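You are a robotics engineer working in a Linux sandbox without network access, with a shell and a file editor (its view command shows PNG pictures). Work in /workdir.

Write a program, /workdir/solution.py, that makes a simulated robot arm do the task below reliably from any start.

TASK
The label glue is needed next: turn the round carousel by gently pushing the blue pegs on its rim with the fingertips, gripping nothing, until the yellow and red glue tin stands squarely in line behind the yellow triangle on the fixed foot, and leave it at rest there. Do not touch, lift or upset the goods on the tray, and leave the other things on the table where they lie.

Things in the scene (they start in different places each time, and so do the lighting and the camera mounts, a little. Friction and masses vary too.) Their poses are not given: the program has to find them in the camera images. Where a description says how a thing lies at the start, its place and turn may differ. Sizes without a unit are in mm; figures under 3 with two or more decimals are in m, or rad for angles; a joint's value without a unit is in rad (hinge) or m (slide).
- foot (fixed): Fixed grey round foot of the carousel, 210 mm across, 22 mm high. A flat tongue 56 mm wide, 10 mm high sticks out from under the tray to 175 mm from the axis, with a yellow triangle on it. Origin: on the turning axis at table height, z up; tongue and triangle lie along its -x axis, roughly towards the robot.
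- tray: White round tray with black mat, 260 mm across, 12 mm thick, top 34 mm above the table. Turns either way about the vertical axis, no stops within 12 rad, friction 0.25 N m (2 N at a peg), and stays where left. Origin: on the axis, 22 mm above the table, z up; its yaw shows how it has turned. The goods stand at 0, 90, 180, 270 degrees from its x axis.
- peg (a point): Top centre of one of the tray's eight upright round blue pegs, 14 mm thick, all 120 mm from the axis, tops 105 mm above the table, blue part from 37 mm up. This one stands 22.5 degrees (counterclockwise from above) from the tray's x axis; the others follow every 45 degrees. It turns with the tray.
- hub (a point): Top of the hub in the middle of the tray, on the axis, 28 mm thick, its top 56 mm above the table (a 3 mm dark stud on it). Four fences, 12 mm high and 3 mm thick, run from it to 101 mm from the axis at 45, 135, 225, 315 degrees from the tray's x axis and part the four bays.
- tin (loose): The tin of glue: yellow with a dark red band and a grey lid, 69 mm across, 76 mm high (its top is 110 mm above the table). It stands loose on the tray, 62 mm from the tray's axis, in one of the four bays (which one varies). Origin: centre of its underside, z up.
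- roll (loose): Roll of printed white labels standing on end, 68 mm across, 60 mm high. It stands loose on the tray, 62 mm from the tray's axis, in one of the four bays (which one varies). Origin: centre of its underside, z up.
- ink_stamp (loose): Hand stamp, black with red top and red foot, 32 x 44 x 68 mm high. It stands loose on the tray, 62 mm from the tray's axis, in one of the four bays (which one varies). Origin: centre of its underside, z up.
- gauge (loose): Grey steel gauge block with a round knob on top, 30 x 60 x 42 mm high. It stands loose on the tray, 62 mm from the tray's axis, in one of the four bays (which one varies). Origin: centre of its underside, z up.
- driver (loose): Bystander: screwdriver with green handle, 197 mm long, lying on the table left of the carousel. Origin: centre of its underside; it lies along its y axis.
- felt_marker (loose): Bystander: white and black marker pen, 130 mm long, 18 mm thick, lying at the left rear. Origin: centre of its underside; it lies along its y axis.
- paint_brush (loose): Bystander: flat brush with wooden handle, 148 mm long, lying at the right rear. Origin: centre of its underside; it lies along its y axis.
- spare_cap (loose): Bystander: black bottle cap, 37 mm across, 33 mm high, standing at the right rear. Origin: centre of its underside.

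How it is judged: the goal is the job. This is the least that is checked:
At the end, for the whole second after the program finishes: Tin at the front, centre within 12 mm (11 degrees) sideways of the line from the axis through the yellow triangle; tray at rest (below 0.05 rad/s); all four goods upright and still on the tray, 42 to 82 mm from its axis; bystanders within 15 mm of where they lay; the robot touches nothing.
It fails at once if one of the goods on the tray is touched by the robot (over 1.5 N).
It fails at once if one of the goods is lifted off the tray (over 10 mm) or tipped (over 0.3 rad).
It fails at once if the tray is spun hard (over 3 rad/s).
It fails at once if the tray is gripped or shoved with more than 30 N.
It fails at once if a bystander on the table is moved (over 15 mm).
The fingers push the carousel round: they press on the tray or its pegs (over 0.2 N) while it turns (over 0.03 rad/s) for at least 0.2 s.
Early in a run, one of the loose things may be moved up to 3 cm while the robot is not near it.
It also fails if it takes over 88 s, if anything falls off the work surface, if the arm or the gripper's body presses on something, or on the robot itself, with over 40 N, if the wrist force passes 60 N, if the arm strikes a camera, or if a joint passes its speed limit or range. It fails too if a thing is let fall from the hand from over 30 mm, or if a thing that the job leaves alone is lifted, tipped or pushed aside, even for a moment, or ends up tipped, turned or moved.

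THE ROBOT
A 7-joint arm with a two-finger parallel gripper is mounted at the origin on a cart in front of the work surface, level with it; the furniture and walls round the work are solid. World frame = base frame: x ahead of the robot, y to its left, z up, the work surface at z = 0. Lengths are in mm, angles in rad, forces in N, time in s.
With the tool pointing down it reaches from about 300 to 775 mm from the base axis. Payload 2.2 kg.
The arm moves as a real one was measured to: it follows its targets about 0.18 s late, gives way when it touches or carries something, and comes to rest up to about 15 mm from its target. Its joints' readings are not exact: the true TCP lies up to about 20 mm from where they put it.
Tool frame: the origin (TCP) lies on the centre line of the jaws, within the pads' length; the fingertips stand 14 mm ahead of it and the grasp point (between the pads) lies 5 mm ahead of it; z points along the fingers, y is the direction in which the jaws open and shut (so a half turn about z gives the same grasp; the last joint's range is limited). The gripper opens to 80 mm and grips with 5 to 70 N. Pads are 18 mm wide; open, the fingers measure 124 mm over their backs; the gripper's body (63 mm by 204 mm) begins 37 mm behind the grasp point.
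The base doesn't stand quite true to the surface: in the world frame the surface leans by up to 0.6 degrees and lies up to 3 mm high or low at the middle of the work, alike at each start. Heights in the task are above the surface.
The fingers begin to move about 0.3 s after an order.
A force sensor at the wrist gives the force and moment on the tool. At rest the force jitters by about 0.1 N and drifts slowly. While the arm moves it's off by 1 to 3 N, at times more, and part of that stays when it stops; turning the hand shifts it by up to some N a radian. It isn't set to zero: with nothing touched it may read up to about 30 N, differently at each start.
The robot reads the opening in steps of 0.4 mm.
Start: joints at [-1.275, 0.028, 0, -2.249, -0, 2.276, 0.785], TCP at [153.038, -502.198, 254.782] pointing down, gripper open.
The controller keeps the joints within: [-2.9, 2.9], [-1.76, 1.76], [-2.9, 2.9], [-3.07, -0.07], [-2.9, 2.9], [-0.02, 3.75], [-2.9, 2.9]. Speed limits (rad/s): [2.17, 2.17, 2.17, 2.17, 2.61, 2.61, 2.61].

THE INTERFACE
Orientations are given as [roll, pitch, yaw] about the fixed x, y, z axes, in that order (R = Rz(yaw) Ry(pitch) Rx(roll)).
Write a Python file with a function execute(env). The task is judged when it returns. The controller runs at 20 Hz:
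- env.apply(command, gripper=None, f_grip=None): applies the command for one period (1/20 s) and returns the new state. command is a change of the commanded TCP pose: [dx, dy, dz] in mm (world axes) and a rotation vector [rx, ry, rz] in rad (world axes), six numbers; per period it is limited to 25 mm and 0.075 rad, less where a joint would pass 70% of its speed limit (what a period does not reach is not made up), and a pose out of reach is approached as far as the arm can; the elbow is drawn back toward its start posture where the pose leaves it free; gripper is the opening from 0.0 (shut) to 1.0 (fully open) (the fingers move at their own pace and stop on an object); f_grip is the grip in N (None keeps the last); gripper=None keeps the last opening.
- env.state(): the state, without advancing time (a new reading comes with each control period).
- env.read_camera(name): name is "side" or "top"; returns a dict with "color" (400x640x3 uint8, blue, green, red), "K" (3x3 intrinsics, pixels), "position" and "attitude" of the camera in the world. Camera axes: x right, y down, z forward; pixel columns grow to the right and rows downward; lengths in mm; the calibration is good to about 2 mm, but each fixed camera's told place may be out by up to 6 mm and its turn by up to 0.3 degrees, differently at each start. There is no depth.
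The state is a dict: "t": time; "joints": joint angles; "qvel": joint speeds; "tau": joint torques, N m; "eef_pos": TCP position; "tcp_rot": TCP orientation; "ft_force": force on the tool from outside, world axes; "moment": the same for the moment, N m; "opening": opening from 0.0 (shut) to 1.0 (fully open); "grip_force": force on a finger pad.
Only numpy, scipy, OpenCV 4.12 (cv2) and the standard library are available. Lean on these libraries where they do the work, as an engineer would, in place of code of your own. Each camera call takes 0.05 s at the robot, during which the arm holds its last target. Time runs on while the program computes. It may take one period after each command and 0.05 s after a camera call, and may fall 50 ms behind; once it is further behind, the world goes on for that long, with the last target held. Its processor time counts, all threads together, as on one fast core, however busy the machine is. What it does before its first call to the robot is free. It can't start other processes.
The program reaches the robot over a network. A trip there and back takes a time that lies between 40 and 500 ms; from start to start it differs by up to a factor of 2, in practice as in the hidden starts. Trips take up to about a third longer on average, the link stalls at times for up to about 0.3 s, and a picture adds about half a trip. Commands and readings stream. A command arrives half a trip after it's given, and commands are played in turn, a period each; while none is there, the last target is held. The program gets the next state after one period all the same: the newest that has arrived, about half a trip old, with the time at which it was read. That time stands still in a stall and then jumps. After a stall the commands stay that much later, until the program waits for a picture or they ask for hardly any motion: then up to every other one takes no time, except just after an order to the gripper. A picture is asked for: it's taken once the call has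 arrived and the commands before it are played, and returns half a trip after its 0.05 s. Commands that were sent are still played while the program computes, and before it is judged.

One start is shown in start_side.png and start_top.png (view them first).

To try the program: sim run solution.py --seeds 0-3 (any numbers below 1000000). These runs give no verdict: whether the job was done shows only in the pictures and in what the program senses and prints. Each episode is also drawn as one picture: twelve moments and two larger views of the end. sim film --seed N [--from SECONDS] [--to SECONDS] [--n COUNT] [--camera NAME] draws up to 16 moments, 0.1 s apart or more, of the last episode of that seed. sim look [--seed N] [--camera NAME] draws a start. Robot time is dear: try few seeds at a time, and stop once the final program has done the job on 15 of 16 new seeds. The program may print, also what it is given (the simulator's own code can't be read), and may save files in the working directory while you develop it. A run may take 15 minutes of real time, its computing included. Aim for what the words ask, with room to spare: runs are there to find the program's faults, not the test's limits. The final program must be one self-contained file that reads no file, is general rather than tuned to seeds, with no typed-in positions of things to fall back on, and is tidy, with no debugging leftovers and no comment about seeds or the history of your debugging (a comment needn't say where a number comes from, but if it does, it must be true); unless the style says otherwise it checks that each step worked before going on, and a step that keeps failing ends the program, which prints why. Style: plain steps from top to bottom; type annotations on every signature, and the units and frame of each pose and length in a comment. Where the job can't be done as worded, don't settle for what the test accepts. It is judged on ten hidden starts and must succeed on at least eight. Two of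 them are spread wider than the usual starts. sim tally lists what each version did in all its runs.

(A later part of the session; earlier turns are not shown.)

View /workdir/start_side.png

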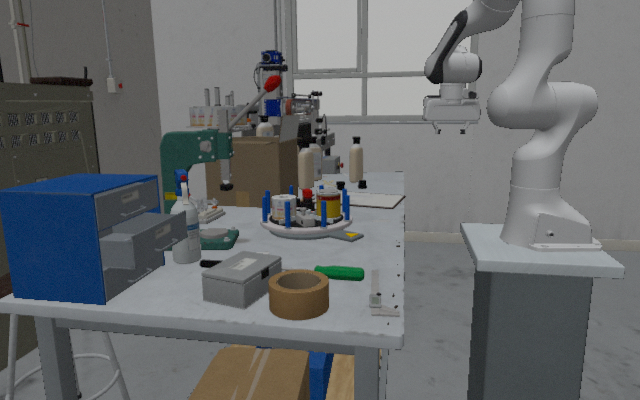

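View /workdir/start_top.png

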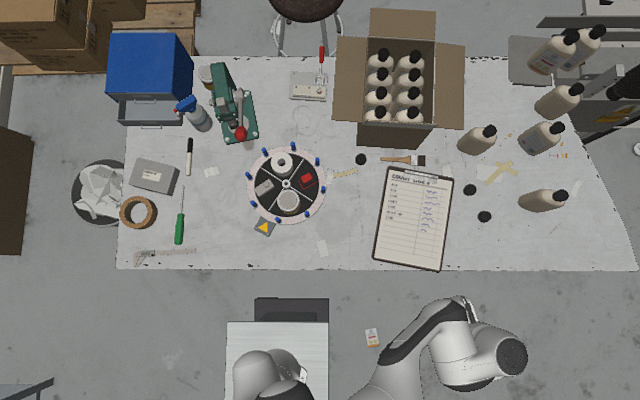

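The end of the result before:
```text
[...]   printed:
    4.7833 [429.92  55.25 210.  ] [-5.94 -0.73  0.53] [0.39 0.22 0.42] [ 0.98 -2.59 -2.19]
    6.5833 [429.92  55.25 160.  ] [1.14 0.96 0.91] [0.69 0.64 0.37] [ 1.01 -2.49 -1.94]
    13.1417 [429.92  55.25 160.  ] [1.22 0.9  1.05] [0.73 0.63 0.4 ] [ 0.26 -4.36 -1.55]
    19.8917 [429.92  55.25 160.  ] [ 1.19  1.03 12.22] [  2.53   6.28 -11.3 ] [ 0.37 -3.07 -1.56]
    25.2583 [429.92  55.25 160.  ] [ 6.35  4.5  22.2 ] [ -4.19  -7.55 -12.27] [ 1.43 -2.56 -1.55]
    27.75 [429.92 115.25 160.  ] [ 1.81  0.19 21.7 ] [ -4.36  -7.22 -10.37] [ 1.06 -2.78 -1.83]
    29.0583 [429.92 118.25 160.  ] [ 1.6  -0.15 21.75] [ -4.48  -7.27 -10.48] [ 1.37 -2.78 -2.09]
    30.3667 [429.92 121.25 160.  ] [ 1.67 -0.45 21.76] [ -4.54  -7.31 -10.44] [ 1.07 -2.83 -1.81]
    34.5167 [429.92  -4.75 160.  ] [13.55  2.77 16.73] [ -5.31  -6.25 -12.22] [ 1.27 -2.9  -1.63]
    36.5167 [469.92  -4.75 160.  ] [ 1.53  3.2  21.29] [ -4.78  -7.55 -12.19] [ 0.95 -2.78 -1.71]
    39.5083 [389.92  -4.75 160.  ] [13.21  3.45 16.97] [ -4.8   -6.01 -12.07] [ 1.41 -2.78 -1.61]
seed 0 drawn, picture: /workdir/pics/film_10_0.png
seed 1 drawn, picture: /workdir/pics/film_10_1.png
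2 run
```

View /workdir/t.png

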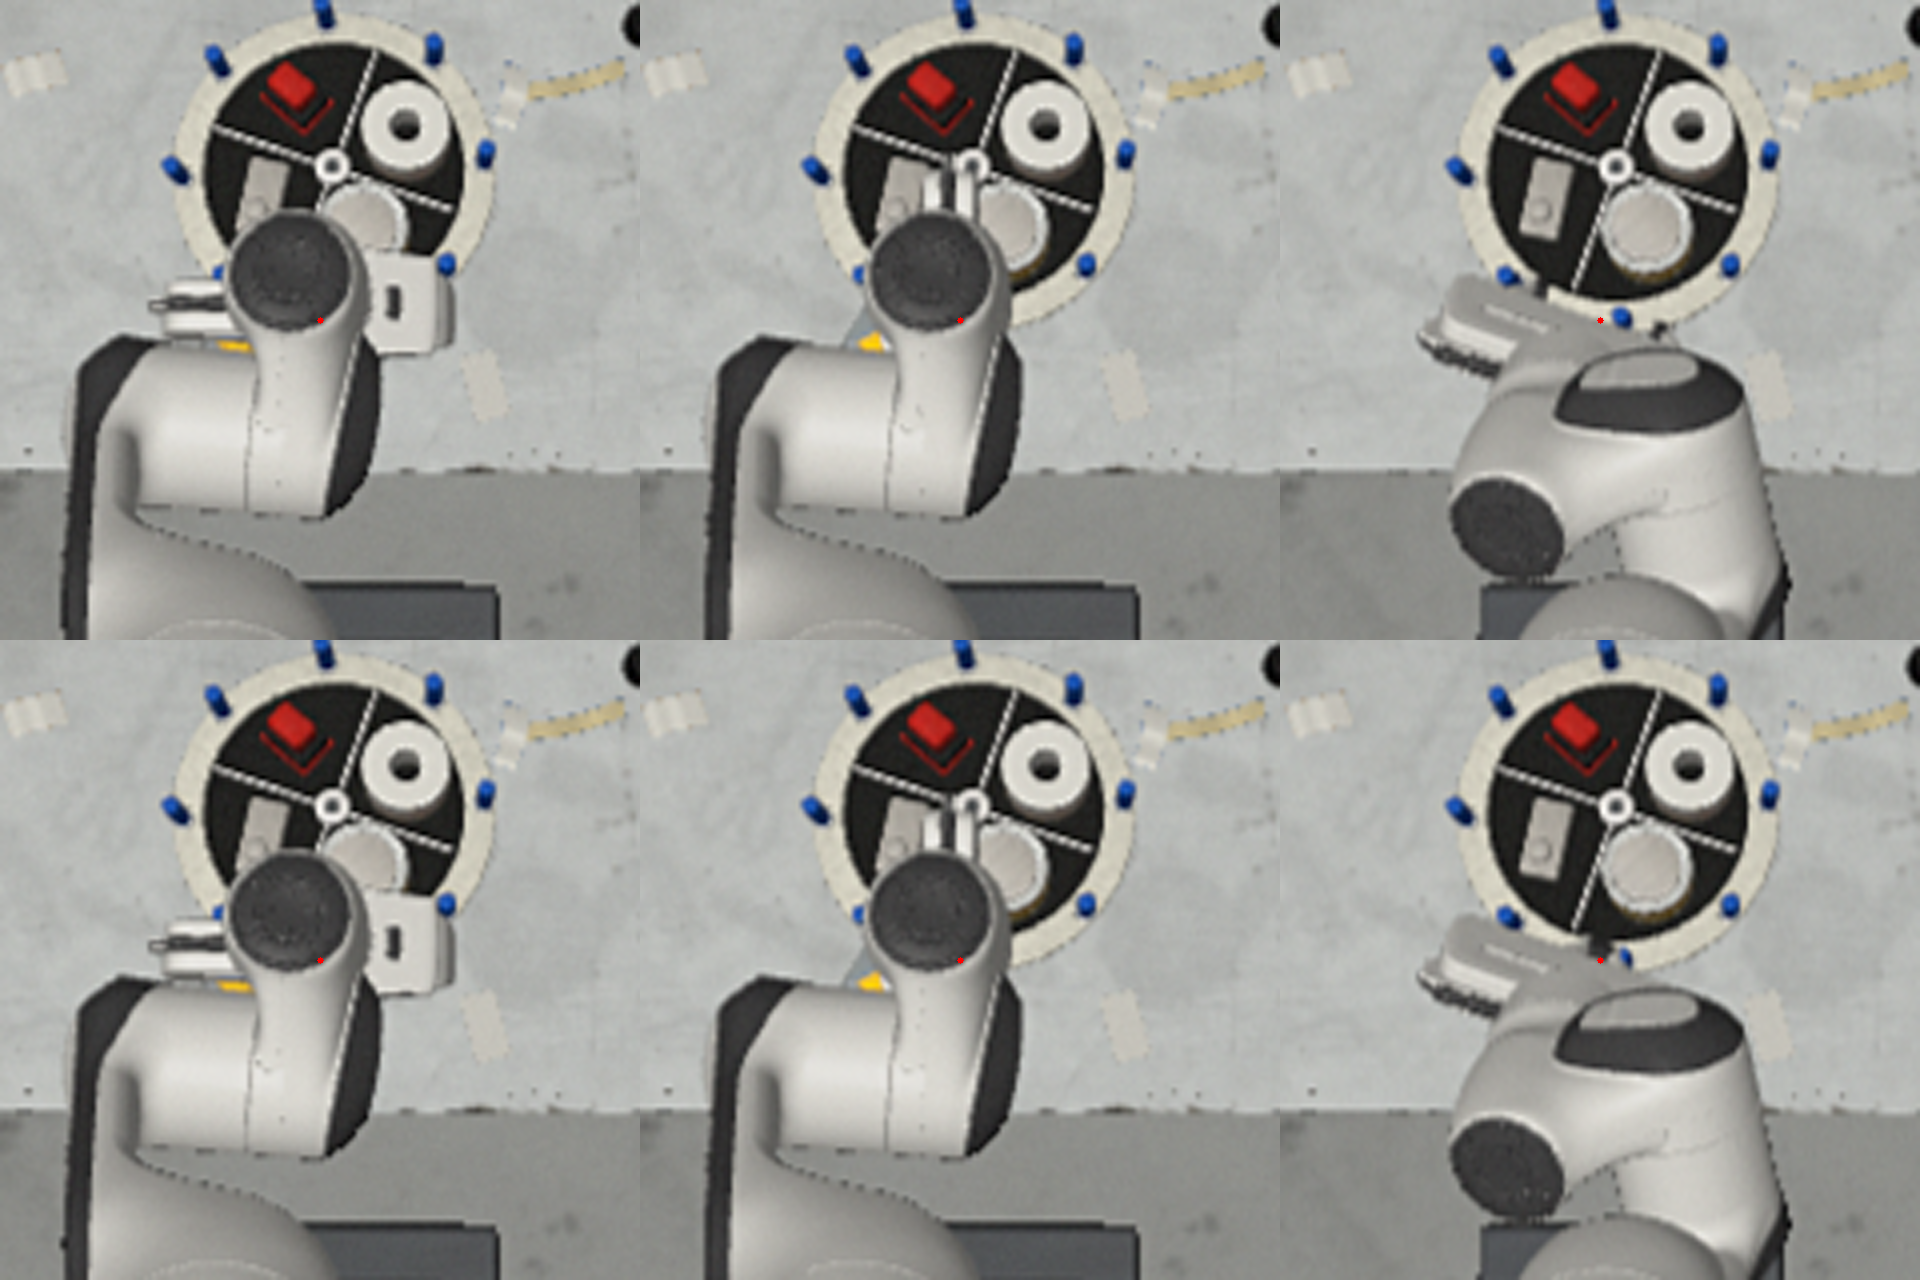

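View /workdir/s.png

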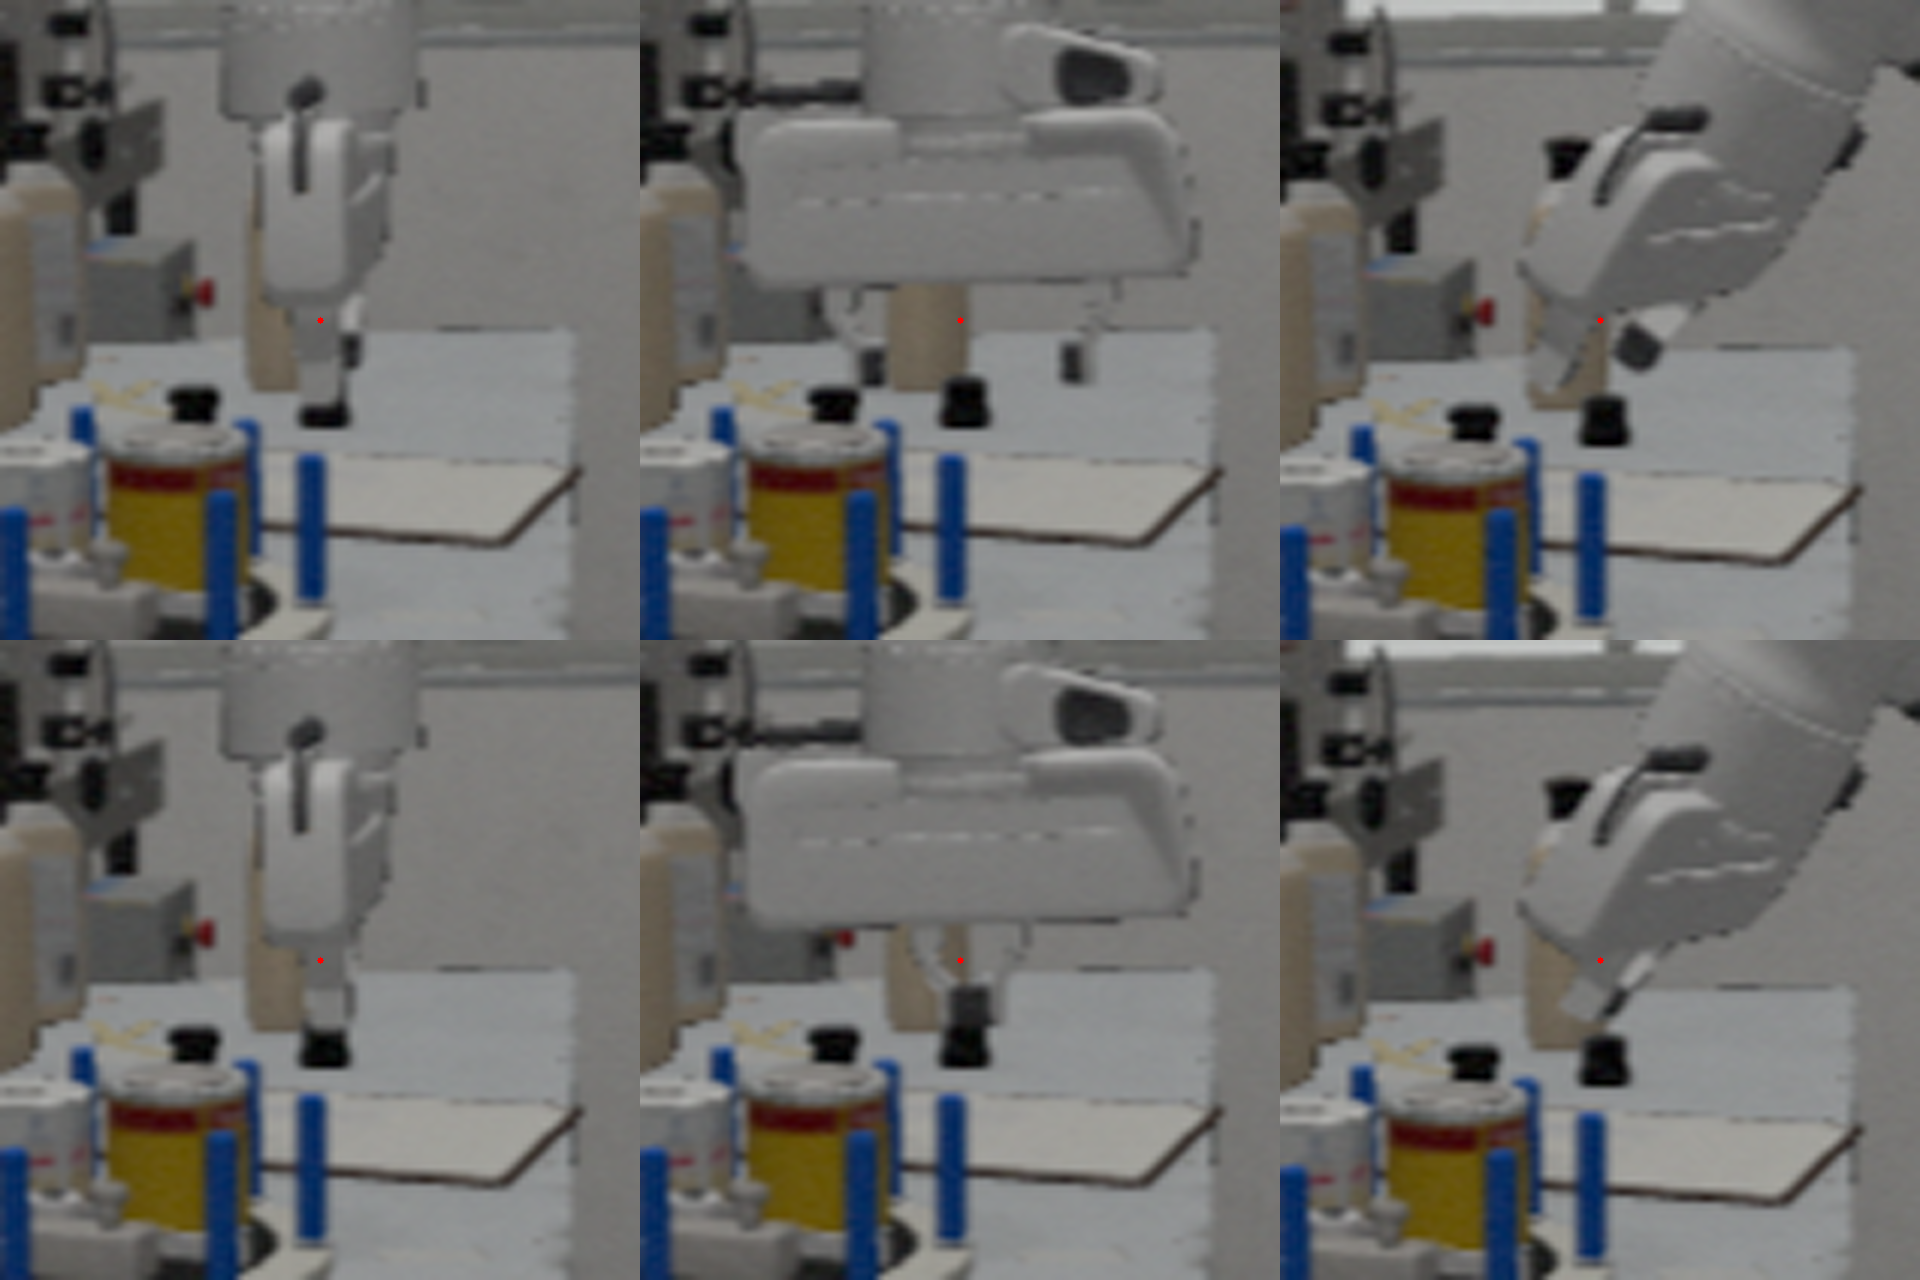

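```bash
cd /workdir; cat > kin.py <<'E'
import numpy as np
DH=[(0,.333,0),(0,0,-1),(0,.316,1),(.0825,0,1),(-.0825,.384,-1),(0,0,1),(.088,.107,1)]
def fk(q,L=98.4):
    T=np.eye(4)
    for (a,d,al),t in zip(DH,q):
        ca,sa=np.cos(al*np.pi/2),np.sin(al*np.pi/2);c,s=np.cos(t),np.sin(t);a*=1e3;d*=1e3
        T=T@np.array([[c,-s,0,a],[s*ca,c*ca,-sa,-d*sa],[s*sa,c*sa,ca,d*ca],[0,0,0,1]])
    c=np.sqrt(.5)
    return T@np.array([[c,c,0,0],[-c,c,0,0],[0,0,1,L],[0,0,0,1]])
E
cat > an.py <<'E'
import pickle,glob,numpy as np
from kin import *
from scipy.optimize import least_squares
from scipy.spatial.transform import Rotation as R
np.set_printoptions(precision=2,suppress=True,linewidth=160)
D,L=pickle.load(open(sorted(glob.glob('data/e1_*'))[0],'rb'))
for k in D: print(k,D[k]['s']['joints'],fk(D[k]['s']['joints'])[:3,3]-D[k]['s']['eef_pos'])
for i in list(range(0,135,5))+list(range(len(L)-290,len(L),6)): p,r,s=L[i];print(i,round(s['t'],2),p,s['eef_pos']-p,s['ft_force'],round(s['opening'],2))
q0=D['a_o']['s']['joints']
def ik(p,Rr):
    def f(q):
        T=fk(q);return np.r_[T[:3,3]-p,300*(R.from_matrix(T[:3,:3])*Rr.inv()).as_rotvec(),q[2]*10]
    return least_squares(f,q0).x
dn=lambda y:R.from_euler('xyz',[np.pi,0,y])
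qs=[ik([420,0,190],dn(-1.45)),ik([400,0,190],R.from_rotvec([-.55,0,0])*dn(-1.45)),ik([430,0,100],dn(0)),ik([460,80,100],dn(-.7)),ik([460,-80,100],dn(.7))]
print(np.array(qs))
E=np.random.randn(500,7)*.012
d=np.array([[fk(q+e)[:3,3]-fk(q)[:3,3] for q in qs] for e in E])
print(np.percentile(np.linalg.norm(d[:,2],axis=1),[50,95]));print((d-d[:,2:3]).std(0))
E
python3 an.py
```

```text
0 [-1.28  0.03  0.   -2.25 -0.    2.28  0.79] [-0.   0.   0.2]
a_o [-0.19 -0.04  0.15 -2.64  0.04  2.58  0.71] [ 0.  -0.   0.2]
a_c [-0.13 -0.04  0.09 -2.64  0.03  2.58  0.71] [ 0.  -0.   0.2]
b_c [-0.1  -0.04  0.06 -2.64  0.03  2.58  2.28] [ 0.  -0.   0.2]
b_o [-0.08 -0.04  0.04 -2.64  0.03  2.58  2.28] [ 0.  -0.   0.2]
c_o [ 0.7  -0.05 -0.93 -2.63 -1.99  3.12  2.86] [-0.1   0.02  0.17]
c_c [ 0.7  -0.05 -0.93 -2.63 -1.99  3.12  2.86] [-0.1   0.02  0.17]
0 0.72 [ 153.42 -501.99  255.58] [-0.26 -0.49  0.06] [ 2.52  4.38 -7.63] 1.0
5 0.97 [ 162.1  -486.43  254.12] [ -8.96 -16.05   1.52] [ 2.58  4.39 -7.64] 1.0
10 1.23 [ 181.25 -452.1   250.88] [-25.54 -49.17   4.3 ] [ 2.31  4.17 -7.42] 1.0
15 1.48 [ 208.43 -403.37  246.29] [-36.5  -79.85   3.17] [ 1.98  4.32 -7.51] 1.0
20 1.71 [ 241.22 -344.59  240.75] [ -45.67 -103.29    5.32] [ 2.71  4.76 -7.89] 1.0
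25 1.98 [ 277.17 -280.14  234.68] [ -50.13 -113.32    7.01] [ 1.51  3.28 -7.53] 1.0
30 2.23 [ 313.85 -214.38  228.48] [ -50.88 -115.91    7.55] [ 0.37  3.73 -7.02] 1.0
35 2.48 [ 348.82 -151.67  222.57] [ -49.22 -110.46    7.68] [ 0.01  4.95 -7.74] 1.0
40 2.71 [379.66 -96.39 217.36] [ -47.42 -102.64    7.67] [ 0.48  5.38 -9.05] 1.0
45 2.98 [403.92 -52.89 213.27] [-39.76 -79.98   8.73] [ 1.21  3.92 -7.52] 1.0
50 3.23 [419.17 -25.55 210.69] [-35.55 -55.27   7.57] [-0.18  2.56 -7.15] 1.0
55 3.48 [423.25 -18.24 210.  ] [-21.62 -24.05   4.19] [ 0.04  4.14 -8.33] 1.0
60 3.72 [423.25 -18.24 210.  ] [-9.39 -2.31  1.46] [-0.06  3.52 -7.99] 1.0
65 3.97 [423.25 -18.24 210.  ] [-6.16  1.83  0.24] [-0.37  3.49 -7.79] 1.0
70 4.22 [423.25 -18.24 210.  ] [-6.09  0.7   0.37] [ 0.04  3.51 -7.59] 1.0
75 4.47 [423.25 -18.24 209.44] [-6.04  0.73  1.15] [-0.1   3.63 -8.09] 1.0
80 4.72 [423.25 -18.24 194.18] [-6.08  0.63 16.41] [-0.13  3.49 -7.77] 1.0
85 4.97 [423.25 -18.24 171.6 ] [-5.02  0.72 36.51] [-0.35  3.11 -7.56] 1.0
90 5.22 [423.25 -18.24 160.  ] [-1.56  0.69 32.89] [ 0.69  2.63 -7.11] 1.0
95 5.47 [423.25 -18.24 160.  ] [ 0.85  0.45 10.54] [-0.63  3.43 -7.82] 1.0
100 5.72 [423.25 -18.24 160.  ] [1.16 0.56 0.92] [ 0.25  3.03 -7.78] 1.0
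105 5.97 [423.25 -18.24 160.  ] [1.33 0.93 1.02] [ 0.11  3.22 -7.54] 1.0
110 6.22 [423.25 -18.24 160.  ] [1.34 0.95 1.04] [ 0.08  3.28 -7.77] 1.0
115 7.28 [423.25 -18.24 160.  ] [1.38 1.01 1.13] [ 0.05  3.58 -7.88] 1.0
120 7.53 [423.25 -18.24 160.  ] [1.38 0.94 1.14] [ 0.16  3.55 -7.86] 1.0
125 7.77 [423.25 -18.24 160.  ] [1.39 0.95 1.17] [ 0.24  3.61 -7.87] 0.77
130 8.03 [423.25 -18.24 160.  ] [1.38 0.92 1.18] [ 0.28  3.55 -7.86] 0.45
383 24.62 [423.25 -18.24 160.  ] [10.07  6.45 19.24] [ 0.61  4.3  -7.9 ] 0.0
389 24.93 [423.25 -17.47 160.  ] [10.86  5.26 22.07] [ 0.11  4.16 -8.22] 0.0
395 25.23 [423.25  -7.71 160.  ] [10.84 -4.62 22.37] [ 0.44  3.79 -8.36] 0.0
401 25.52 [423.25   8.77 160.  ] [ 11.   -16.03  22.69] [ 0.58  3.22 -8.44] 0.0
407 25.82 [423.25  26.21 160.  ] [ 10.89 -19.05  22.66] [ 0.13  3.65 -8.12] 0.0
413 26.12 [423.25  38.85 160.  ] [ 10.13 -15.29  22.37] [ 0.9   3.13 -7.88] 0.0
419 26.43 [423.25  41.76 160.  ] [ 8.66 -2.68 21.78] [ 0.54  3.38 -8.04] 0.0
425 26.73 [423.25  41.76 160.  ] [ 7.82  3.79 21.47] [ 0.15  3.8  -8.25] 0.0
431 26.92 [423.25  41.76 160.  ] [ 7.86  3.57 21.56] [ 0.27  3.71 -8.38] 0.0
437 27.32 [423.25  41.76 160.  ] [ 7.88  3.36 21.65] [ 0.67  4.01 -8.35] 0.0
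443 27.62 [423.25  44.76 160.  ] [ 7.88  0.48 21.7 ] [ 0.43  3.99 -8.11] 0.0
449 27.92 [423.25  44.76 160.  ] [ 7.88  0.69 21.76] [ 0.4   3.76 -8.21] 0.0
455 28.23 [423.25  44.76 160.  ] [ 7.54  3.34 21.69] [ 0.11  4.05 -8.25] 0.0
461 28.42 [423.25  44.76 160.  ] [ 7.51  3.51 21.68] [ 0.19  3.98 -7.96] 0.0
467 28.82 [423.25  46.99 160.  ] [ 7.51  1.19 21.71] [ 0.55  4.   -8.32] 0.0
473 29.11 [423.25  47.76 160.  ] [ 7.5   0.45 21.73] [ 0.49  3.97 -8.09] 0.0
479 29.43 [423.25  47.76 160.  ] [ 7.35  1.9  21.73] [ 0.39  3.82 -7.95] 0.0
485 29.72 [423.25  47.76 160.  ] [ 7.12  3.4  21.66] [ 0.31  3.98 -8.48] 0.0
491 30.02 [423.25  47.39 160.  ] [ 7.13  3.57 21.66] [ 0.24  4.17 -8.32] 0.0
497 30.15 [423.25  42.18 160.  ] [ 7.17  8.81 21.7 ] [ 0.25  4.06 -8.13] 0.0
503 30.62 [423.25  31.86 160.  ] [ 7.15 18.98 21.67] [ 0.28  3.92 -8.32] 0.0
509 30.93 [423.25  17.73 160.  ] [ 7.61 29.22 21.72] [ 0.32  3.81 -7.81] 0.0
515 31.23 [423.25   1.1  160.  ] [ 8.42 37.5  21.69] [ 1.22  4.21 -8.27] 0.0
521 31.52 [423.25 -16.74 160.  ] [ 9.35 42.69 21.69] [ 0.27  4.26 -7.92] 0.0
527 31.82 [423.25 -34.46 160.  ] [10.03 44.46 21.7 ] [ 1.    4.76 -8.25] 0.0
533 32.12 [423.25 -50.77 160.  ] [10.4  43.28 21.81] [ 0.26  4.14 -7.99] 0.0
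539 32.42 [423.25 -64.35 160.  ] [10.82 38.57 22.41] [ 0.14  3.59 -8.07] 0.0
545 32.71 [423.25 -73.92 160.  ] [10.63 32.5  22.96] [ 0.67  4.15 -7.57] 0.0
551 33.01 [423.25 -78.14 160.  ] [10.   22.82 23.36] [ 0.22  3.99 -8.02] 0.0
557 33.33 [423.25 -78.24 160.  ] [ 9.22 12.3  23.14] [ 1.2   4.11 -8.12] 0.0
563 33.62 [423.25 -78.24 160.  ] [ 8.74  6.37 23.03] [ 0.63  4.47 -8.23] 0.0
569 33.92 [423.25 -78.24 160.  ] [ 8.63  4.89 23.  ] [ 0.42  3.97 -7.83] 0.0
575 34.21 [425.68 -78.24 160.  ] [ 6.24  5.11 23.03] [ 0.41  4.12 -7.97] 0.0
581 34.52 [440.26 -78.24 160.  ] [-8.32  5.07 23.03] [ 0.46  4.08 -7.85] 0.0
587 34.83 [457.   -78.24 160.  ] [-24.76   5.35  22.88] [ 0.48  4.13 -7.77] 0.0
593 35.12 [463.25 -78.24 160.  ] [-24.09   6.42  23.02] [ 0.53  3.46 -8.19] 0.0
599 35.42 [463.25 -78.24 160.  ] [-6.32  6.49 23.19] [ 0.51  3.35 -8.3 ] 0.0
605 35.72 [463.25 -78.24 160.  ] [ 3.59  6.2  21.47] [ 0.31  4.36 -8.04] 0.0
611 36.02 [463.25 -78.24 160.  ] [ 4.52  5.98 21.07] [-0.08  3.75 -7.57] 0.0
617 36.32 [459.82 -78.24 160.  ] [ 7.98  5.97 21.1 ] [ 0.03  3.93 -7.69] 0.0
623 36.62 [448.43 -78.24 160.  ] [19.34  5.94 21.08] [-0.09  3.97 -7.83] 0.0
629 36.92 [432.19 -78.24 160.  ] [35.46  5.07 21.08] [ 0.66  4.21 -7.79] 0.0
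635 37.23 [414.32 -78.24 160.  ] [46.42  3.95 16.25] [ 0.8   3.17 -7.77] 0.0
641 37.52 [398.08 -78.24 160.  ] [47.25  3.77 14.66] [ 0.61  3.3  -8.52] 0.0
647 37.83 [386.69 -78.24 160.  ] [40.12  3.95 15.54] [ 0.21  4.52 -7.95] 0.0
653 38.12 [383.25 -78.24 160.  ] [28.49  4.22 15.66] [ 0.23  3.54 -7.82] 0.0
659 38.42 [383.25 -78.24 160.  ] [18.53  4.46 16.14] [ 0.41  3.59 -7.58] 0.0
665 38.72 [383.25 -78.24 160.  ] [16.35  4.59 16.53] [ 0.49  4.3  -8.18] 0.0
671 39.02 [383.25 -78.24 160.  ] [16.35  4.49 16.54] [ 0.58  4.27 -8.2 ] 0.0
[[-0.   -0.13  0.   -2.65 -0.    2.51  2.24]
 [ 0.17 -0.12  0.   -2.63 -0.73  2.26  2.95]
 [ 0.    0.14  0.   -2.63  0.    2.77  0.79]
 [ 0.17  0.22 -0.   -2.51  0.    2.73  1.66]
 [-0.17  0.22  0.   -2.51  0.    2.73 -0.09]]
[10.32 20.84]
[[1.34 1.   0.89]
 [1.74 2.42 1.26]
 [0.   0.   0.  ]
 [1.45 1.44 0.49]
 [1.39 1.28 0.49]]
```

```bash
cd /workdir; cat > solution.py <<'E'
"""Turn the carousel by its pegs until the glue tin stands behind the yellow triangle.

The cameras find the carousel and show where the fingertips truly are. The shut fingers then dip
between two pegs and push one round with their back, in as many strokes as it takes.

Lengths are in mm, angles in rad, forces in N and times in s. Points are in the world frame as the
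top camera sees it, unless a comment says otherwise. A bearing is an angle about the vertical,
counterclockwise from world +x. Pixels are (column, row).
"""
import itertools
from dataclasses import dataclass
from typing import Any

import cv2
import numpy as np
from scipy.ndimage import map_coordinates
from scipy.optimize import least_squares
from scipy.spatial.transform import Rotation

Array = np.ndarray
Picture = dict[str, Any]  # what env.read_camera returns

# The carousel: mm, radii from its axis and heights above the table.
PEG_RING = 120.0
PEG_RADIUS = 7.0
PEG_FOOT_Z, PEG_TOP_Z = 37.0, 105.0
PEG_PITCH = np.pi / 4  # rad
MAT_RADIUS, MAT_Z = 106.0, 34.0
TRAY_RADIUS = 130.0
TONGUE_END, TONGUE_Z = 175.0, 10.0
LID_RADIUS, LID_Z = 34.5, 110.0
GOODS_Z = 80.0  # a middling height of what is seen of the goods from above

# The hand: mm, tool frame.
TIP_AHEAD, PAD_AHEAD = 14.0, 5.0  # fingertips and middle of the pads, along z
PAD_HALF_WIDTH = 9.0  # along x
PAD_THICKNESS, HALF_OPENING = 8.0, 40.0  # along y
FINGER_BACK = 15.0  # along y, to where the back of a shut finger meets a peg

# Heights of the TCP: mm above the table.
SHOW_Z = 200.0
HOVER_Z = LID_Z + 25.0 + TIP_AHEAD
PUSH_Z = PEG_TOP_Z - 19.0 + TIP_AHEAD

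# Motion.
PERIOD = 0.05  # s
TRAVEL_SPEED, DIP_SPEED, PUSH_SPEED = 200.0, 40.0, 35.0  # mm/s
TURN_SPEED = 0.85  # rad/s, of the hand
BACKLASH = 4.5  # mm by which the arm falls short when it reaches out or draws in
TRIM_GAIN = 0.8  # 1/s
TRIM_LIMIT = 18.0  # mm
FORCE_LIMIT = 10.0  # N
TIME_LIMIT = 88.0  # s

# Strokes: rad about the carousel's axis.
SECTOR = np.radians(65)  # the fingers work this far to either side of the point nearest the robot
TRAIL = (FINGER_BACK + PEG_RADIUS) / PEG_RING  # the TCP is this far behind the peg that it pushes
STOP_SHORT = np.radians(4)  # the last stroke pauses this far from the goal for a look
AIM = np.radians(1.2)  # nudging ends this near the goal
ACCEPT = np.radians(3.5)  # no new stroke is begun this near the goal
SLIP = np.radians(8)  # a tray this far from where it was pushed has not followed the fingers


class StepFailed(Exception):
    """A step did not work; the message says why."""


@dataclass
class Carousel:
    """The carousel as one unobstructed picture from the top camera shows it."""
    picture: Picture
    axis: Array  # world xy, mm
    peg: float  # bearing of one of the pegs from the axis, rad
    tin: Array  # from the axis to the tin's centre, world xy, mm


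# ---------------------------------------------------------------- geometry

def wrap(angle: float | Array, period: float = 2 * np.pi) -> float | Array:
    """The angle (rad) brought to within half a period of zero."""
    return (angle + period / 2) % period - period / 2


def unit(angle: float | Array) -> Array:
    """Unit xy vectors along bearings (rad)."""
    return np.stack([np.cos(angle), np.sin(angle)], axis=-1)


def bearing(vector: Array) -> float | Array:
    """Bearings (rad) of world vectors."""
    return np.arctan2(vector[..., 1], vector[..., 0])


def at_height(xy: Array, z: float) -> Array:
    """World xyz points (mm) from world xy points and a height."""
    return np.insert(np.asarray(xy, float), 2, z, axis=-1)


def pointing_down(yaw: float) -> Rotation:
    """World orientation of the tool pointing down, its x axis along the bearing yaw (rad)."""
    return Rotation.from_euler("xyz", [np.pi, 0.0, yaw])


def project(picture: Picture, points: Array) -> Array:
    """Pixels at which world xyz points (mm) appear."""
    rotation = Rotation.from_euler("xyz", picture["attitude"]).as_matrix()
    scaled = (points - picture["position"]) @ rotation @ np.transpose(picture["K"])
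    return scaled[..., :2] / scaled[..., 2:]


def on_plane(picture: Picture, pixels: Array, z: float) -> Array:
    """World xy points (mm) at height z (mm) that appear at the pixels."""
    rotation = Rotation.from_euler("xyz", picture["attitude"])
    rays = rotation.apply(np.insert(pixels, 2, 1.0, axis=-1) @ np.linalg.inv(picture["K"]).T)
    return picture["position"][:2] + rays[..., :2] * (z - picture["position"][2]) / rays[..., 2:]


# ---------------------------------------------------------------- seeing

def sample(image: Array, pixels: Array) -> Array:
    """Values of a one-channel image at fractional pixels."""
    return map_coordinates(np.float32(image), [pixels[..., 1], pixels[..., 0]], order=1)


def plan_view(picture: Picture, centre: Array, z: float, half: int, turn: float = 0.0) -> Array:
    """Map of the plane at height z (mm), 1 mm a pixel, with centre (world xy) at (half, half).

    Columns run along the bearing turn (rad), rows a quarter turn further.
    """
    corners = half * unit(np.arange(4) * np.pi / 2)
    seen = project(picture, at_height(centre + half * unit(np.arange(4) * np.pi / 2 + turn), z))
    warp = cv2.getPerspectiveTransform(np.float32(seen), np.float32(corners + half))
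    return cv2.warpPerspective(picture["color"], warp, (2 * half + 1, 2 * half + 1))


def blueness(picture: Picture) -> Array:
    """For each pixel, how surely it is peg blue, from 0 to 1."""
    blue, green, red = cv2.split(np.float32(picture["color"]))
    return np.clip((blue - np.maximum(green, red) - 12) / 30, 0, 1)


def yellow_mask(image: Array) -> Array:
    """Mask of the strongly yellow pixels."""
    return cv2.inRange(cv2.cvtColor(image, cv2.COLOR_BGR2HSV), (15, 135, 45), (35, 255, 255))


def fit_edge(image: Array, centre: Array, radii: Array, level: float) -> tuple[Array, float]:
    """Centre and radius (pixels) of the circle on which rays from centre first drop below level."""
    points = centre + unit(np.radians(np.arange(0, 360, 3)))[:, None] * radii[:, None]
    dark = sample(image, points) < level
    edge = points[np.arange(len(points)), dark.argmax(axis=1)][dark.any(axis=1) & ~dark[:, 0]]
    if len(edge) < len(points) / 3:
        raise StepFailed("too little of the edge of the mat or of the lid is in view")
    fit = least_squares(lambda c: np.linalg.norm(edge - c[:2], axis=1) - c[2],
                        [*centre, radii.mean()], loss="cauchy")
    return fit.x[:2], fit.x[2]


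def find_peg_spots(top: Picture) -> Array:
    """World xy (mm) of all blue spots of a peg's size."""
    _, _, stats, centres = cv2.connectedComponentsWithStats(np.uint8(blueness(top) > 0.5))
    area = stats[:, cv2.CC_STAT_AREA]
    return on_plane(top, centres, (PEG_FOOT_Z + PEG_TOP_Z) / 2)[(area >= 8) & (area <= 100)]


def find_peg_ring(top: Picture) -> Array:
    """Rough centre (world xy, mm) of the ring of pegs."""
    spots = find_peg_spots(top)
    chord, inradius = 2 * PEG_RING * np.sin(PEG_PITCH / 2), PEG_RING * np.cos(PEG_PITCH / 2)
    ring = spots[:0]
    for first, second in itertools.permutations(spots, 2):
        if abs(np.linalg.norm(second - first) - chord) < 10:
            centre = (first + second) / 2 + inradius * unit(bearing(second - first) + np.pi / 2)
            members = spots[abs(np.linalg.norm(spots - centre, axis=1) - PEG_RING) < 10]
            ring = max(ring, members, key=len)
    if len(ring) < 6:
        raise StepFailed("the ring of blue pegs is not in view")
    return least_squares(lambda c: np.linalg.norm(ring - c, axis=1) - PEG_RING, ring.mean(axis=0)).x


def find_peg_bearing(top: Picture, axis: Array) -> float:
    """Bearing (rad) of one peg from the axis (world xy, mm); the arm may hide several."""
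    spots = find_peg_spots(top) - axis
    bearings = bearing(spots[abs(np.linalg.norm(spots, axis=1) - PEG_RING) < 8])
    if len(bearings) < 2:
        raise StepFailed("too few pegs are in view")
    rough = bearing(unit(8 * bearings).sum(axis=0)) / 8
    return rough + np.median(wrap(bearings - rough, PEG_PITCH))


def find_carousel(top: Picture) -> Carousel:
    """Find the axis from the black mat's edge, and the tin as the one solid light disc on it."""
    half = 140  # mm
    rough = find_peg_ring(top)
    floor = plan_view(top, rough, MAT_Z, half)[..., 0]
    level = np.mean(np.percentile(floor, [8, 85]))
    centre, _ = fit_edge(floor, np.full(2, half), MAT_RADIUS + np.arange(10, -10, -0.25), level)
    axis = rough + centre - half

    # In the blue channel the tin's yellow and red wall is as dark as the mat.
    tops = plan_view(top, axis, LID_Z, half)[..., 0]
    mat_centre = on_plane(top, project(top, at_height(axis, MAT_Z)), LID_Z) - axis + half
    mat = cv2.circle(np.zeros(tops.shape, np.uint8), np.int32(mat_centre), int(MAT_RADIUS) - 8, 1, -1)
    room = cv2.distanceTransform(mat * (tops > level), cv2.DIST_L2, 5)
    _, widest, _, middle = cv2.minMaxLoc(room)
    lid, radius = fit_edge(tops, np.array(middle), LID_RADIUS + np.arange(-14, 14, 0.25), level)
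    if widest < 0.6 * LID_RADIUS or abs(radius - LID_RADIUS) > 4:
        raise StepFailed("the tin's lid is not in view")
    return Carousel(top, axis, find_peg_bearing(top, axis), lid - half)


def find_triangle(top: Picture, axis: Array) -> float:
    """Bearing (rad) of the yellow triangle from the axis (world xy, mm)."""
    half = int(TONGUE_END) + 15  # mm
    yellow = yellow_mask(plan_view(top, axis, TONGUE_Z, half))
    _, _, stats, centres = cv2.connectedComponentsWithStats(yellow)
    distance = np.linalg.norm(centres - half, axis=1)
    on_tongue = (distance > TRAY_RADIUS + 10) & (distance < TONGUE_END) & ((centres - half) @ axis < 0)
    area = stats[:, cv2.CC_STAT_AREA] * on_tongue  # square mm
    if area.max() < 150:
        raise StepFailed("the yellow triangle is not in view")
    return bearing(centres[area.argmax()] - half)


def find_turn(top: Picture, carousel: Carousel) -> float:
    """How far (rad) the tray has turned since the carousel's picture; the arm may hide part of it.

    The pegs give the turn up to a whole number of pitches, and the look of the goods gives that.
    """
    half = 95  # mm
    before = plan_view(carousel.picture, carousel.axis, GOODS_Z, half)
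    disc = cv2.circle(np.zeros(before.shape[:2], np.uint8), (half, half), half, 1, -1)
    turns = find_peg_bearing(top, carousel.axis) - carousel.peg + PEG_PITCH * np.arange(8)
    mismatch = [cv2.norm(before, plan_view(top, carousel.axis, GOODS_Z, half, turn), cv2.NORM_L1, disc)
                for turn in turns]
    return wrap(turns[np.argmin(mismatch)])


def find_side_shift(side: Picture, carousel: Carousel) -> Array:
    """Pixels by which the side camera sees the pegs away from where the top camera puts them."""
    zoom, search = 4, 12  # the search is in pixels
    pegs = carousel.axis + PEG_RING * unit(carousel.peg + PEG_PITCH * np.arange(8))
    rims = pegs[:, None] + PEG_RADIUS * unit(np.radians(np.arange(0, 360, 20)))
    outlines = project(side, np.hstack([at_height(rims, PEG_FOOT_Z), at_height(rims, PEG_TOP_Z)]))
    corner = outlines.min(axis=(0, 1)) - 2
    width, height = np.int32(zoom * (outlines.max(axis=(0, 1)) + 2 - corner))
    drawn = np.zeros((height, width), np.float32)
    for outline in outlines:
        cv2.fillConvexPoly(drawn, cv2.convexHull(np.int32(np.round(zoom * (outline - corner)))), 1.0)
    seen = cv2.warpAffine(blueness(side), zoom * np.c_[np.eye(2), search - corner],
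                          (width + 2 * zoom * search, height + 2 * zoom * search))
    _, likeness, _, place = cv2.minMaxLoc(cv2.matchTemplate(seen, drawn, cv2.TM_CCOEFF_NORMED))
    if likeness < 0.5:
        raise StepFailed("the side camera does not see the pegs where the top camera does")
    return np.array(place) / zoom - search


def find_pads(opened: Picture, shut: Picture, state: dict[str, Any]) -> tuple[Array, Array]:
    """Find the black pads from two pictures of the same pose, with the fingers open and shut.

    Returns the middle of the shut pads' edge that faces the camera: where the joint readings put
    it (world xyz, mm) and the pixel at which it is seen.
    """
    tool = Rotation.from_euler("xyz", state["tcp_rot"])
    facing = np.sign(tool.inv().apply(shut["position"] - state["eef_pos"])[0])
    middle = state["eef_pos"] + tool.apply([facing * PAD_HALF_WIDTH, 0.0, PAD_AHEAD])
    steps = np.arange(-16, 16.1, 0.25)  # pixels
    shifts = np.stack(np.meshgrid(steps, steps), axis=-1)

    light_open, light_shut = (np.float32(p["color"].max(axis=2)) for p in (opened, shut))
    level = 0.75 * np.median(sample(light_shut, project(shut, middle) + shifts))
    darkening = (np.minimum(light_open, level) - np.minimum(light_shut, level)) / level
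    gained = cv2.GaussianBlur(np.maximum(darkening, 0), (0, 0), 2.0)
    lost = cv2.GaussianBlur(np.maximum(-darkening, 0), (0, 0), 2.0)

    apart = tool.apply([0.0, HALF_OPENING + PAD_THICKNESS / 2, 0.0])
    evidence = np.array([sample(image, project(shut, point) + shifts).ravel() for image, point in
                         ((gained, middle), (lost, middle + apart), (lost, middle - apart))])
    best = np.sqrt(evidence).sum(axis=0).argmax()
    if np.median(evidence[:, best]) < 0.05:
        raise StepFailed("the finger pads are not in view")
    return middle, project(shut, middle) + shifts.reshape(-1, 2)[best]


# ---------------------------------------------------------------- moving

class Arm:
    """Leads the TCP along paths, making up for the errors of the arm's readings and tracking."""

    def __init__(self, env: Any) -> None:
        self.env = env
        self.state = env.state()
        self.is_fresh = False  # whether the last period brought a new reading
        self.target = np.array(self.state["eef_pos"], float)  # wanted TCP, world xyz, mm
        self.commanded = self.target.copy()  # the controller's own target, world xyz, mm
        self.rotation = Rotation.from_euler("xyz", self.state["tcp_rot"])  # commanded, world
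        self.offset = np.zeros(3)  # true TCP less its reading, world xyz, mm
        self.trim = np.zeros(3)  # integrated tracking error, world xyz, mm
        self.slack = 0.0  # backlash taken up, outwards from the base, mm

    def position(self) -> Array:
        """Best estimate of the true TCP (world xyz, mm)."""
        return self.state["eef_pos"] + self.offset

    def set_offset(self, offset: Array) -> None:
        """Adopt the error of the readings (world xyz, mm) without moving the arm."""
        self.target = self.target + offset - self.offset
        self.offset = offset

    def step(self, target: Array, rotation: Rotation, gripper: float | None = None) -> None:
        """Command a world pose of the TCP (mm) for one period."""
        outwards = at_height(unit(bearing(target)), 0.0)
        self.slack = np.clip(self.slack + 2 * (target - self.target) @ outwards, -BACKLASH, BACKLASH)
        commanded = target - self.offset + self.trim + self.slack * outwards
        change = np.r_[commanded - self.commanded, (rotation * self.rotation.inv()).as_rotvec()]
        state = self.env.apply(change, gripper=gripper, f_grip=None if gripper is None else 15.0)
        self.is_fresh = state["t"] > self.state["t"]
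        self.state, self.target, self.commanded, self.rotation = state, target, commanded, rotation

    def correct(self, error: Array) -> None:
        """Work off a period's share of a tracking error (world xyz, mm)."""
        if self.is_fresh:
            self.trim = np.clip(self.trim + TRIM_GAIN * PERIOD * error, -TRIM_LIMIT, TRIM_LIMIT)

    def is_blocked(self, free_force: Array) -> bool:
        """Whether the wrist force is too far from its reading in free air (world axes, N)."""
        return np.linalg.norm(self.state["ft_force"] - free_force) > FORCE_LIMIT

    def move(self, goal: Array, rotation: Rotation, speed: float = TRAVEL_SPEED,
             free_force: Array | None = None) -> None:
        """Go straight to a world pose (mm) at a mean speed (mm/s); with free_force, stop if blocked."""
        start, start_rotation = self.target, self.rotation
        turn = (rotation * start_rotation.inv()).as_rotvec()
        duration = max(np.linalg.norm(goal - start) / speed, np.linalg.norm(turn) / TURN_SPEED, 0.6)
        for time_share in np.linspace(0, 1, int(duration / PERIOD) + 2)[1:]:
            share = time_share ** 2 * (3 - 2 * time_share)
            self.step(start + share * (goal - start), Rotation.from_rotvec(share * turn) * start_rotation)
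            if free_force is not None and self.is_blocked(free_force):
                raise StepFailed("the fingers met something on the way down")

    def rest(self) -> None:
        """Hold the target until the readings show the arm at rest near it."""
        calm = 0
        for _ in range(int(4.0 / PERIOD)):
            before = self.position()
            self.step(self.target, self.rotation)
            if self.is_fresh:
                calm = calm + 1 if np.linalg.norm(self.position() - before) < 0.25 else 0
            if calm >= 3 and np.linalg.norm(self.position() - self.target) < 25:
                return
        raise StepFailed("the arm did not come to rest at its target")

    def set_fingers(self, opening: float) -> None:
        """Open (1.0) or shut (0.0) the fingers and wait until they are there."""
        self.step(self.target, self.rotation, opening)
        for _ in range(int(4.0 / PERIOD)):
            if abs(self.state["opening"] - opening) < 0.02:
                return
            self.step(self.target, self.rotation)
        raise StepFailed("the fingers did not follow their order")

    def sweep(self, axis: Array, angle: float, free_force: Array) -> None:
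        """Follow the ring of pegs about the axis (world xy, mm) through an angle (rad), and rest."""
        start = bearing(self.target[:2] - axis)
        cruise = max(int(abs(angle) * PEG_RING / PUSH_SPEED / PERIOD), 8)  # periods
        pace = np.convolve(np.ones(cruise), np.ones(10))
        for share in np.cumsum(pace) / pace.sum():
            here = self.position()
            self.correct(ring_pose(axis, bearing(here[:2] - axis), PUSH_Z)[0] - here)
            self.step(*ring_pose(axis, start + share * angle, PUSH_Z))
            if self.is_blocked(free_force):
                raise StepFailed("the tray resists a gentle push")
        self.rest()


def ring_pose(axis: Array, angle: float, z: float) -> tuple[Array, Rotation]:
    """World pose (mm) of the TCP at a bearing (rad) on the ring of pegs, the jaws along the ring."""
    return at_height(axis + PEG_RING * unit(angle), z), pointing_down(angle + np.pi)


# ---------------------------------------------------------------- the steps of the job

def survey(env: Any) -> tuple[Carousel, float]:
    """Find the carousel and the triangle's bearing (rad), with the arm out of the way."""
    for _ in range(3):
        try:
            carousel = find_carousel(env.read_camera("top"))
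            return carousel, find_triangle(carousel.picture, carousel.axis)
        except StepFailed as failure:
            reason = failure
    raise reason


def show_pads(arm: Arm, camera: str) -> tuple[Picture, Array, Array]:
    """Work the fingers in front of a camera; returns its last picture and what find_pads found."""
    arm.rest()
    for _ in range(2):
        was_open = arm.state["opening"] > 0.5
        before = arm.env.read_camera(camera)
        arm.set_fingers(0.0 if was_open else 1.0)
        after = arm.env.read_camera(camera)
        opened, shut = (before, after) if was_open else (after, before)
        try:
            return after, *find_pads(opened, shut, arm.state)
        except StepFailed as failure:
            reason = failure
    raise reason


def calibrate_hand(arm: Arm, carousel: Carousel) -> Picture:
    """Measure the error of the arm's readings; returns a new top picture with the tray in view."""
    # Upright in front of the carousel, the jaws across the side camera's view.
    across = pointing_down(np.radians(95))
    arm.move(at_height(carousel.axis + [-140.0, 0.0], SHOW_Z), across)
    side, side_point, side_pixel = show_pads(arm, "side")
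    side_pixel = side_pixel - find_side_shift(side, carousel)

    # To the left of that, leaning so that the top camera sees past the hand.
    leaning = Rotation.from_euler("x", np.radians(-32)) * across
    arm.move(at_height(carousel.axis + [-140.0, 130.0], SHOW_Z), leaning)
    top, top_point, top_pixel = show_pads(arm, "top")

    # The upright pose is the more like the working pose, so the side view weighs more.
    top_weight = 0.25
    fit = least_squares(lambda d: np.r_[project(side, side_point + d) - side_pixel,
                                        top_weight * (project(top, top_point + d) - top_pixel)],
                        np.zeros(3))
    if np.linalg.norm(fit.fun) > 5 * top_weight or np.linalg.norm(fit.x) > 45:
        raise StepFailed("the cameras and the arm disagree about where the fingers are")
    arm.set_offset(fit.x)
    return top


def plan_stroke(carousel: Carousel, turned: float, remaining: float) -> tuple[float, float]:
    """Bearing (rad) at which to dip in, and how much of the remaining turn (rad) fits the stroke.

    The fingers use only the four gaps that have a fence behind them, well away from the goods.
    """
    sense, front = np.sign(remaining), bearing(-carousel.axis)
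    tin = bearing(carousel.tin)
    bay = tin - wrap(tin - carousel.peg - PEG_PITCH / 2, PEG_PITCH) + turned
    into_sector = (sense * (bay + PEG_PITCH - front) + SECTOR) % (2 * PEG_PITCH)
    room = 2 * SECTOR - into_sector - (PEG_PITCH / 2 - TRAIL)
    return front + sense * (into_sector - SECTOR), sense * min(room, abs(remaining))


def dip(arm: Arm, axis: Array, gap: float) -> Array:
    """Lower the shut fingers into the gap at a bearing (rad); returns the force (N) in free air."""
    arm.move(*ring_pose(axis, gap, HOVER_Z))
    arm.set_fingers(0.0)
    arm.rest()
    free_force = np.array(arm.state["ft_force"])
    arm.trim = np.clip(arm.trim + arm.target - arm.position(), -TRIM_LIMIT, TRIM_LIMIT)
    arm.move(*ring_pose(axis, gap, PUSH_Z), DIP_SPEED, free_force)
    arm.rest()
    if arm.is_blocked(free_force) or arm.position()[2] > PUSH_Z + 12:
        raise StepFailed("the fingers did not get down between the pegs")
    return free_force


def stroke(arm: Arm, carousel: Carousel, turned: float, wanted: float) -> float:
    """Push one peg, from the turn made towards the turn wanted (rad); returns the turn then seen."""
    remaining = wrap(wanted - turned)
    sense = np.sign(remaining)
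    gap, push = plan_stroke(carousel, turned, remaining)
    is_last = abs(remaining - push) < 2 * STOP_SHORT
    if is_last:
        push = remaining - sense * min(STOP_SHORT, abs(remaining) / 2)
    try:
        free_force = dip(arm, carousel.axis, gap)
        lead_in = sense * (PEG_PITCH / 2 - TRAIL)
        for _ in range(4):
            arm.sweep(carousel.axis, lead_in + push, free_force)
            expected, turned = turned + push, find_turn(arm.env.read_camera("top"), carousel)
            if abs(wrap(turned - expected)) > SLIP:
                raise StepFailed("the tray did not follow the fingers")
            lead_in, push = 0.0, wrap(wanted - turned)
            if not is_last or sense * push < AIM or arm.state["t"] > TIME_LIMIT - 9:
                break
    finally:
        # Back off the peg before rising, so as not to drag it.
        clear = bearing(arm.target[:2] - carousel.axis) - sense * np.radians(7)
        arm.move(*ring_pose(carousel.axis, clear, arm.target[2]))
        arm.move(*ring_pose(carousel.axis, clear, HOVER_Z), 2 * DIP_SPEED)
    return turned


def turn_tray(arm: Arm, carousel: Carousel, wanted: float) -> None:
    """Turn the tray by the wanted angle (rad), stroke by stroke."""
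    turned = 0.0
    while abs(wrap(wanted - turned)) > ACCEPT:
        if arm.state["t"] > TIME_LIMIT - 15:
            raise StepFailed("there is no time for another stroke")
        turned = stroke(arm, carousel, turned, wanted)


def stand_clear(arm: Arm, axis: Array) -> None:
    """Take the hand out of the top camera's view of the carousel at axis (world xy, mm)."""
    arm.move(at_height(axis + [-150.0, 230.0], SHOW_Z), pointing_down(0.0))
    arm.rest()


def do_job(env: Any) -> None:
    """Bring the tin into line with the triangle, or raise StepFailed."""
    # 1. Find the carousel and the triangle.
    arm = Arm(env)
    carousel, triangle = survey(env)

    # 2. Find out where the fingers truly are, and look again in case the tin has been moved.
    carousel = find_carousel(calibrate_hand(arm, carousel))
    arm.step(arm.target, arm.rotation, gripper=0.0)

    for _ in range(3):
        # 3. Turn the tray the shorter way.
        try:
            turn_tray(arm, carousel, wrap(triangle - bearing(carousel.tin)))
        except StepFailed as failure:
            print(f"Turning was broken off: {failure}.")

        # 4. Stand clear and check the tin itself against the triangle.
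        stand_clear(arm, carousel.axis)
        carousel, _ = survey(env)
        error = wrap(triangle - bearing(carousel.tin))
        if abs(error) <= ACCEPT:
            print(f"Done: the tin stands {abs(np.degrees(error)):.1f} degrees from the line.")
            return
        if arm.state["t"] > TIME_LIMIT - 15:
            break
    raise StepFailed(f"the tin is still {abs(np.degrees(error)):.1f} degrees from the line")


def execute(env: Any) -> None:
    """Do the job, or print why it could not be done."""
    try:
        do_job(env)
    except StepFailed as failure:
        print(f"Stopped: {failure}.")
E
cat > hook.py <<'E'

import pickle
_LOG={'steps':[],'pics':[],'calls':[]}
def _spy(name,show):
    f=globals()[name]
    def g(*a,**k):
        r=f(*a,**k); print('  %.1f'%_LOG.get('t',0),name,show(r,a)); return r
    globals()[name]=g
np.set_printoptions(precision=1,suppress=True)
_spy('find_carousel',lambda r,a:(r.axis,'tin %.1f r %.1f'%(np.degrees(bearing(r.tin)),np.linalg.norm(r.tin))))
_spy('find_triangle',lambda r,a:'%.1f'%np.degrees(r))
_spy('find_turn',lambda r,a:'%.1f'%np.degrees(r))
_spy('find_side_shift',lambda r,a:r)
_spy('find_pads',lambda r,a:r[1]-project(a[0],r[0]))
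_spy('calibrate_hand',lambda r,a:a[0].offset)
_spy('plan_stroke',lambda r,a:np.degrees([wrap(r[0]-bearing(-a[0].axis)),r[1],a[2]]))
_st=Arm.step;_sw=Arm.sweep
def _step(s,*a,**k):
    _st(s,*a,**k);_LOG['t']=s.state['t'];_LOG['steps'].append((s.state,s.target,s.position(),s.trim,s.slack))
def _sweep(s,axis,ang,ff):
    i=len(_LOG['steps'])
    try:_sw(s,axis,ang,ff)
    finally:
        S=_LOG['steps'][i:];P=np.array([x[2] for x in S]);r=np.linalg.norm(P[:,:2]-axis,axis=1)-120
        _LOG['calls'].append((i,len(_LOG['steps']),axis,ang,ff))
        print('  %.1f sweep %.1f dr %.1f..%.1f dz %.1f..%.1f F %.1f lag %.1f'%(_LOG['t'],np.degrees(ang),r.min(),r.max(),P[:,2].min()-PUSH_Z,P[:,2].max()-PUSH_Z,max(np.linalg.norm(x[0]['ft_force']-ff) for x in S),np.sign(ang)*np.degrees(wrap(bearing(s.target[:2]-axis)-bearing(P[-1,:2]-axis)))))
Arm.step=_step;Arm.sweep=_sweep
class _Env:
    def __init__(s,e): s.e=e;s.apply=e.apply;s.state=e.state
    def read_camera(s,n):
        p=s.e.read_camera(n);_LOG['pics'].append((n,p,s.e.state()));return p
_ex=execute
def execute(env):
    try:_ex(_Env(env))
    finally:
        k='%.2f'%abs(_LOG['pics'][0][1]['position'][:2]).sum();print('key',k)
        pickle.dump(_LOG,open('/workdir/data/r_%s.pkl'%k,'wb'))
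E
cat > off.py <<'E'
from solution import *
import solution,pickle,glob,time
np.set_printoptions(precision=1,suppress=True)
fe=solution.fit_edge
def g(*a):
    r=fe(*a);print('R%.1f'%r[1],end=' ');return r
solution.fit_edge=g
for f in sorted(glob.glob('data/g_*')):
    d=pickle.load(open(f,'rb'));t=time.time();c=find_carousel(d['top'])
    print(c.axis,c.axis-find_peg_ring(d['top']),np.degrees([c.peg,bearing(c.tin),wrap(bearing(c.tin)-c.peg-PEG_PITCH/2,PEG_PITCH),find_triangle(d['top'],c.axis)]),'%.1f'%np.linalg.norm(c.tin),find_side_shift(d['side'],c),'%.2f'%(time.time()-t))
for f in sorted(glob.glob('data/e1_*')):
    D,L=pickle.load(open(f,'rb'))
    for k,n in(('b','side'),('c','top')):
        m,p=find_pads(D[k+'_o'][n],D[k+'_c'][n],D[k+'_c']['s']);print(p-project(D[k+'_c'][n],m))
E
python3 off.py
```

```text
R103.8 R34.2 [541.7 -93. ] [-2.1  0.6] [  19.2   -3.3    0.  -155.4] 61.8 [-0.2  0. ] 0.09
R104.3 R34.6 [552.8 -17.9] [-1.2 -0.2] [   3.2 -153.8    0.5  151.9] 60.8 [1.5 2.5] 0.06
R104.0 R34.2 [587.8 -85.8] [-1.8  0.1] [ 19.   41.8   0.2 164.3] 61.8 [-0.8  0.2] 0.05
R104.4 R34.1 [526.3  25.9] [-1.8 -1.7] [-18.1  95.2   0.8 156.4] 62.1 [-0.2  1.8] 0.05
R103.9 R34.2 [559.5  55.5] [-1.6 -0.3] [  -0.6  158.7    1.7 -154.4] 62.6 [-0.5 -1.8] 0.05
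R104.2 R33.8 [541.3 -95.1] [-4.5 -0.6] [ -7.6 -32.   -1.9 176.5] 61.7 [ 0.5 -0.8] 0.05
R103.6 R34.3 [587.1 -33. ] [-1.9 -0.8] [-14.5 -81.7   0.3 155.5] 60.4 [-2.5  0.2] 0.05
R104.2 R34.6 [513.3 -69.7] [-1.2 -0.1] [  14.2   35.2   -1.5 -175.2] 62.8 [ 0.2 -2. ] 0.06
[2.2 5.2]
[-1.   0.5]
[3.5 3.5]
[-2.8  4.5]
```

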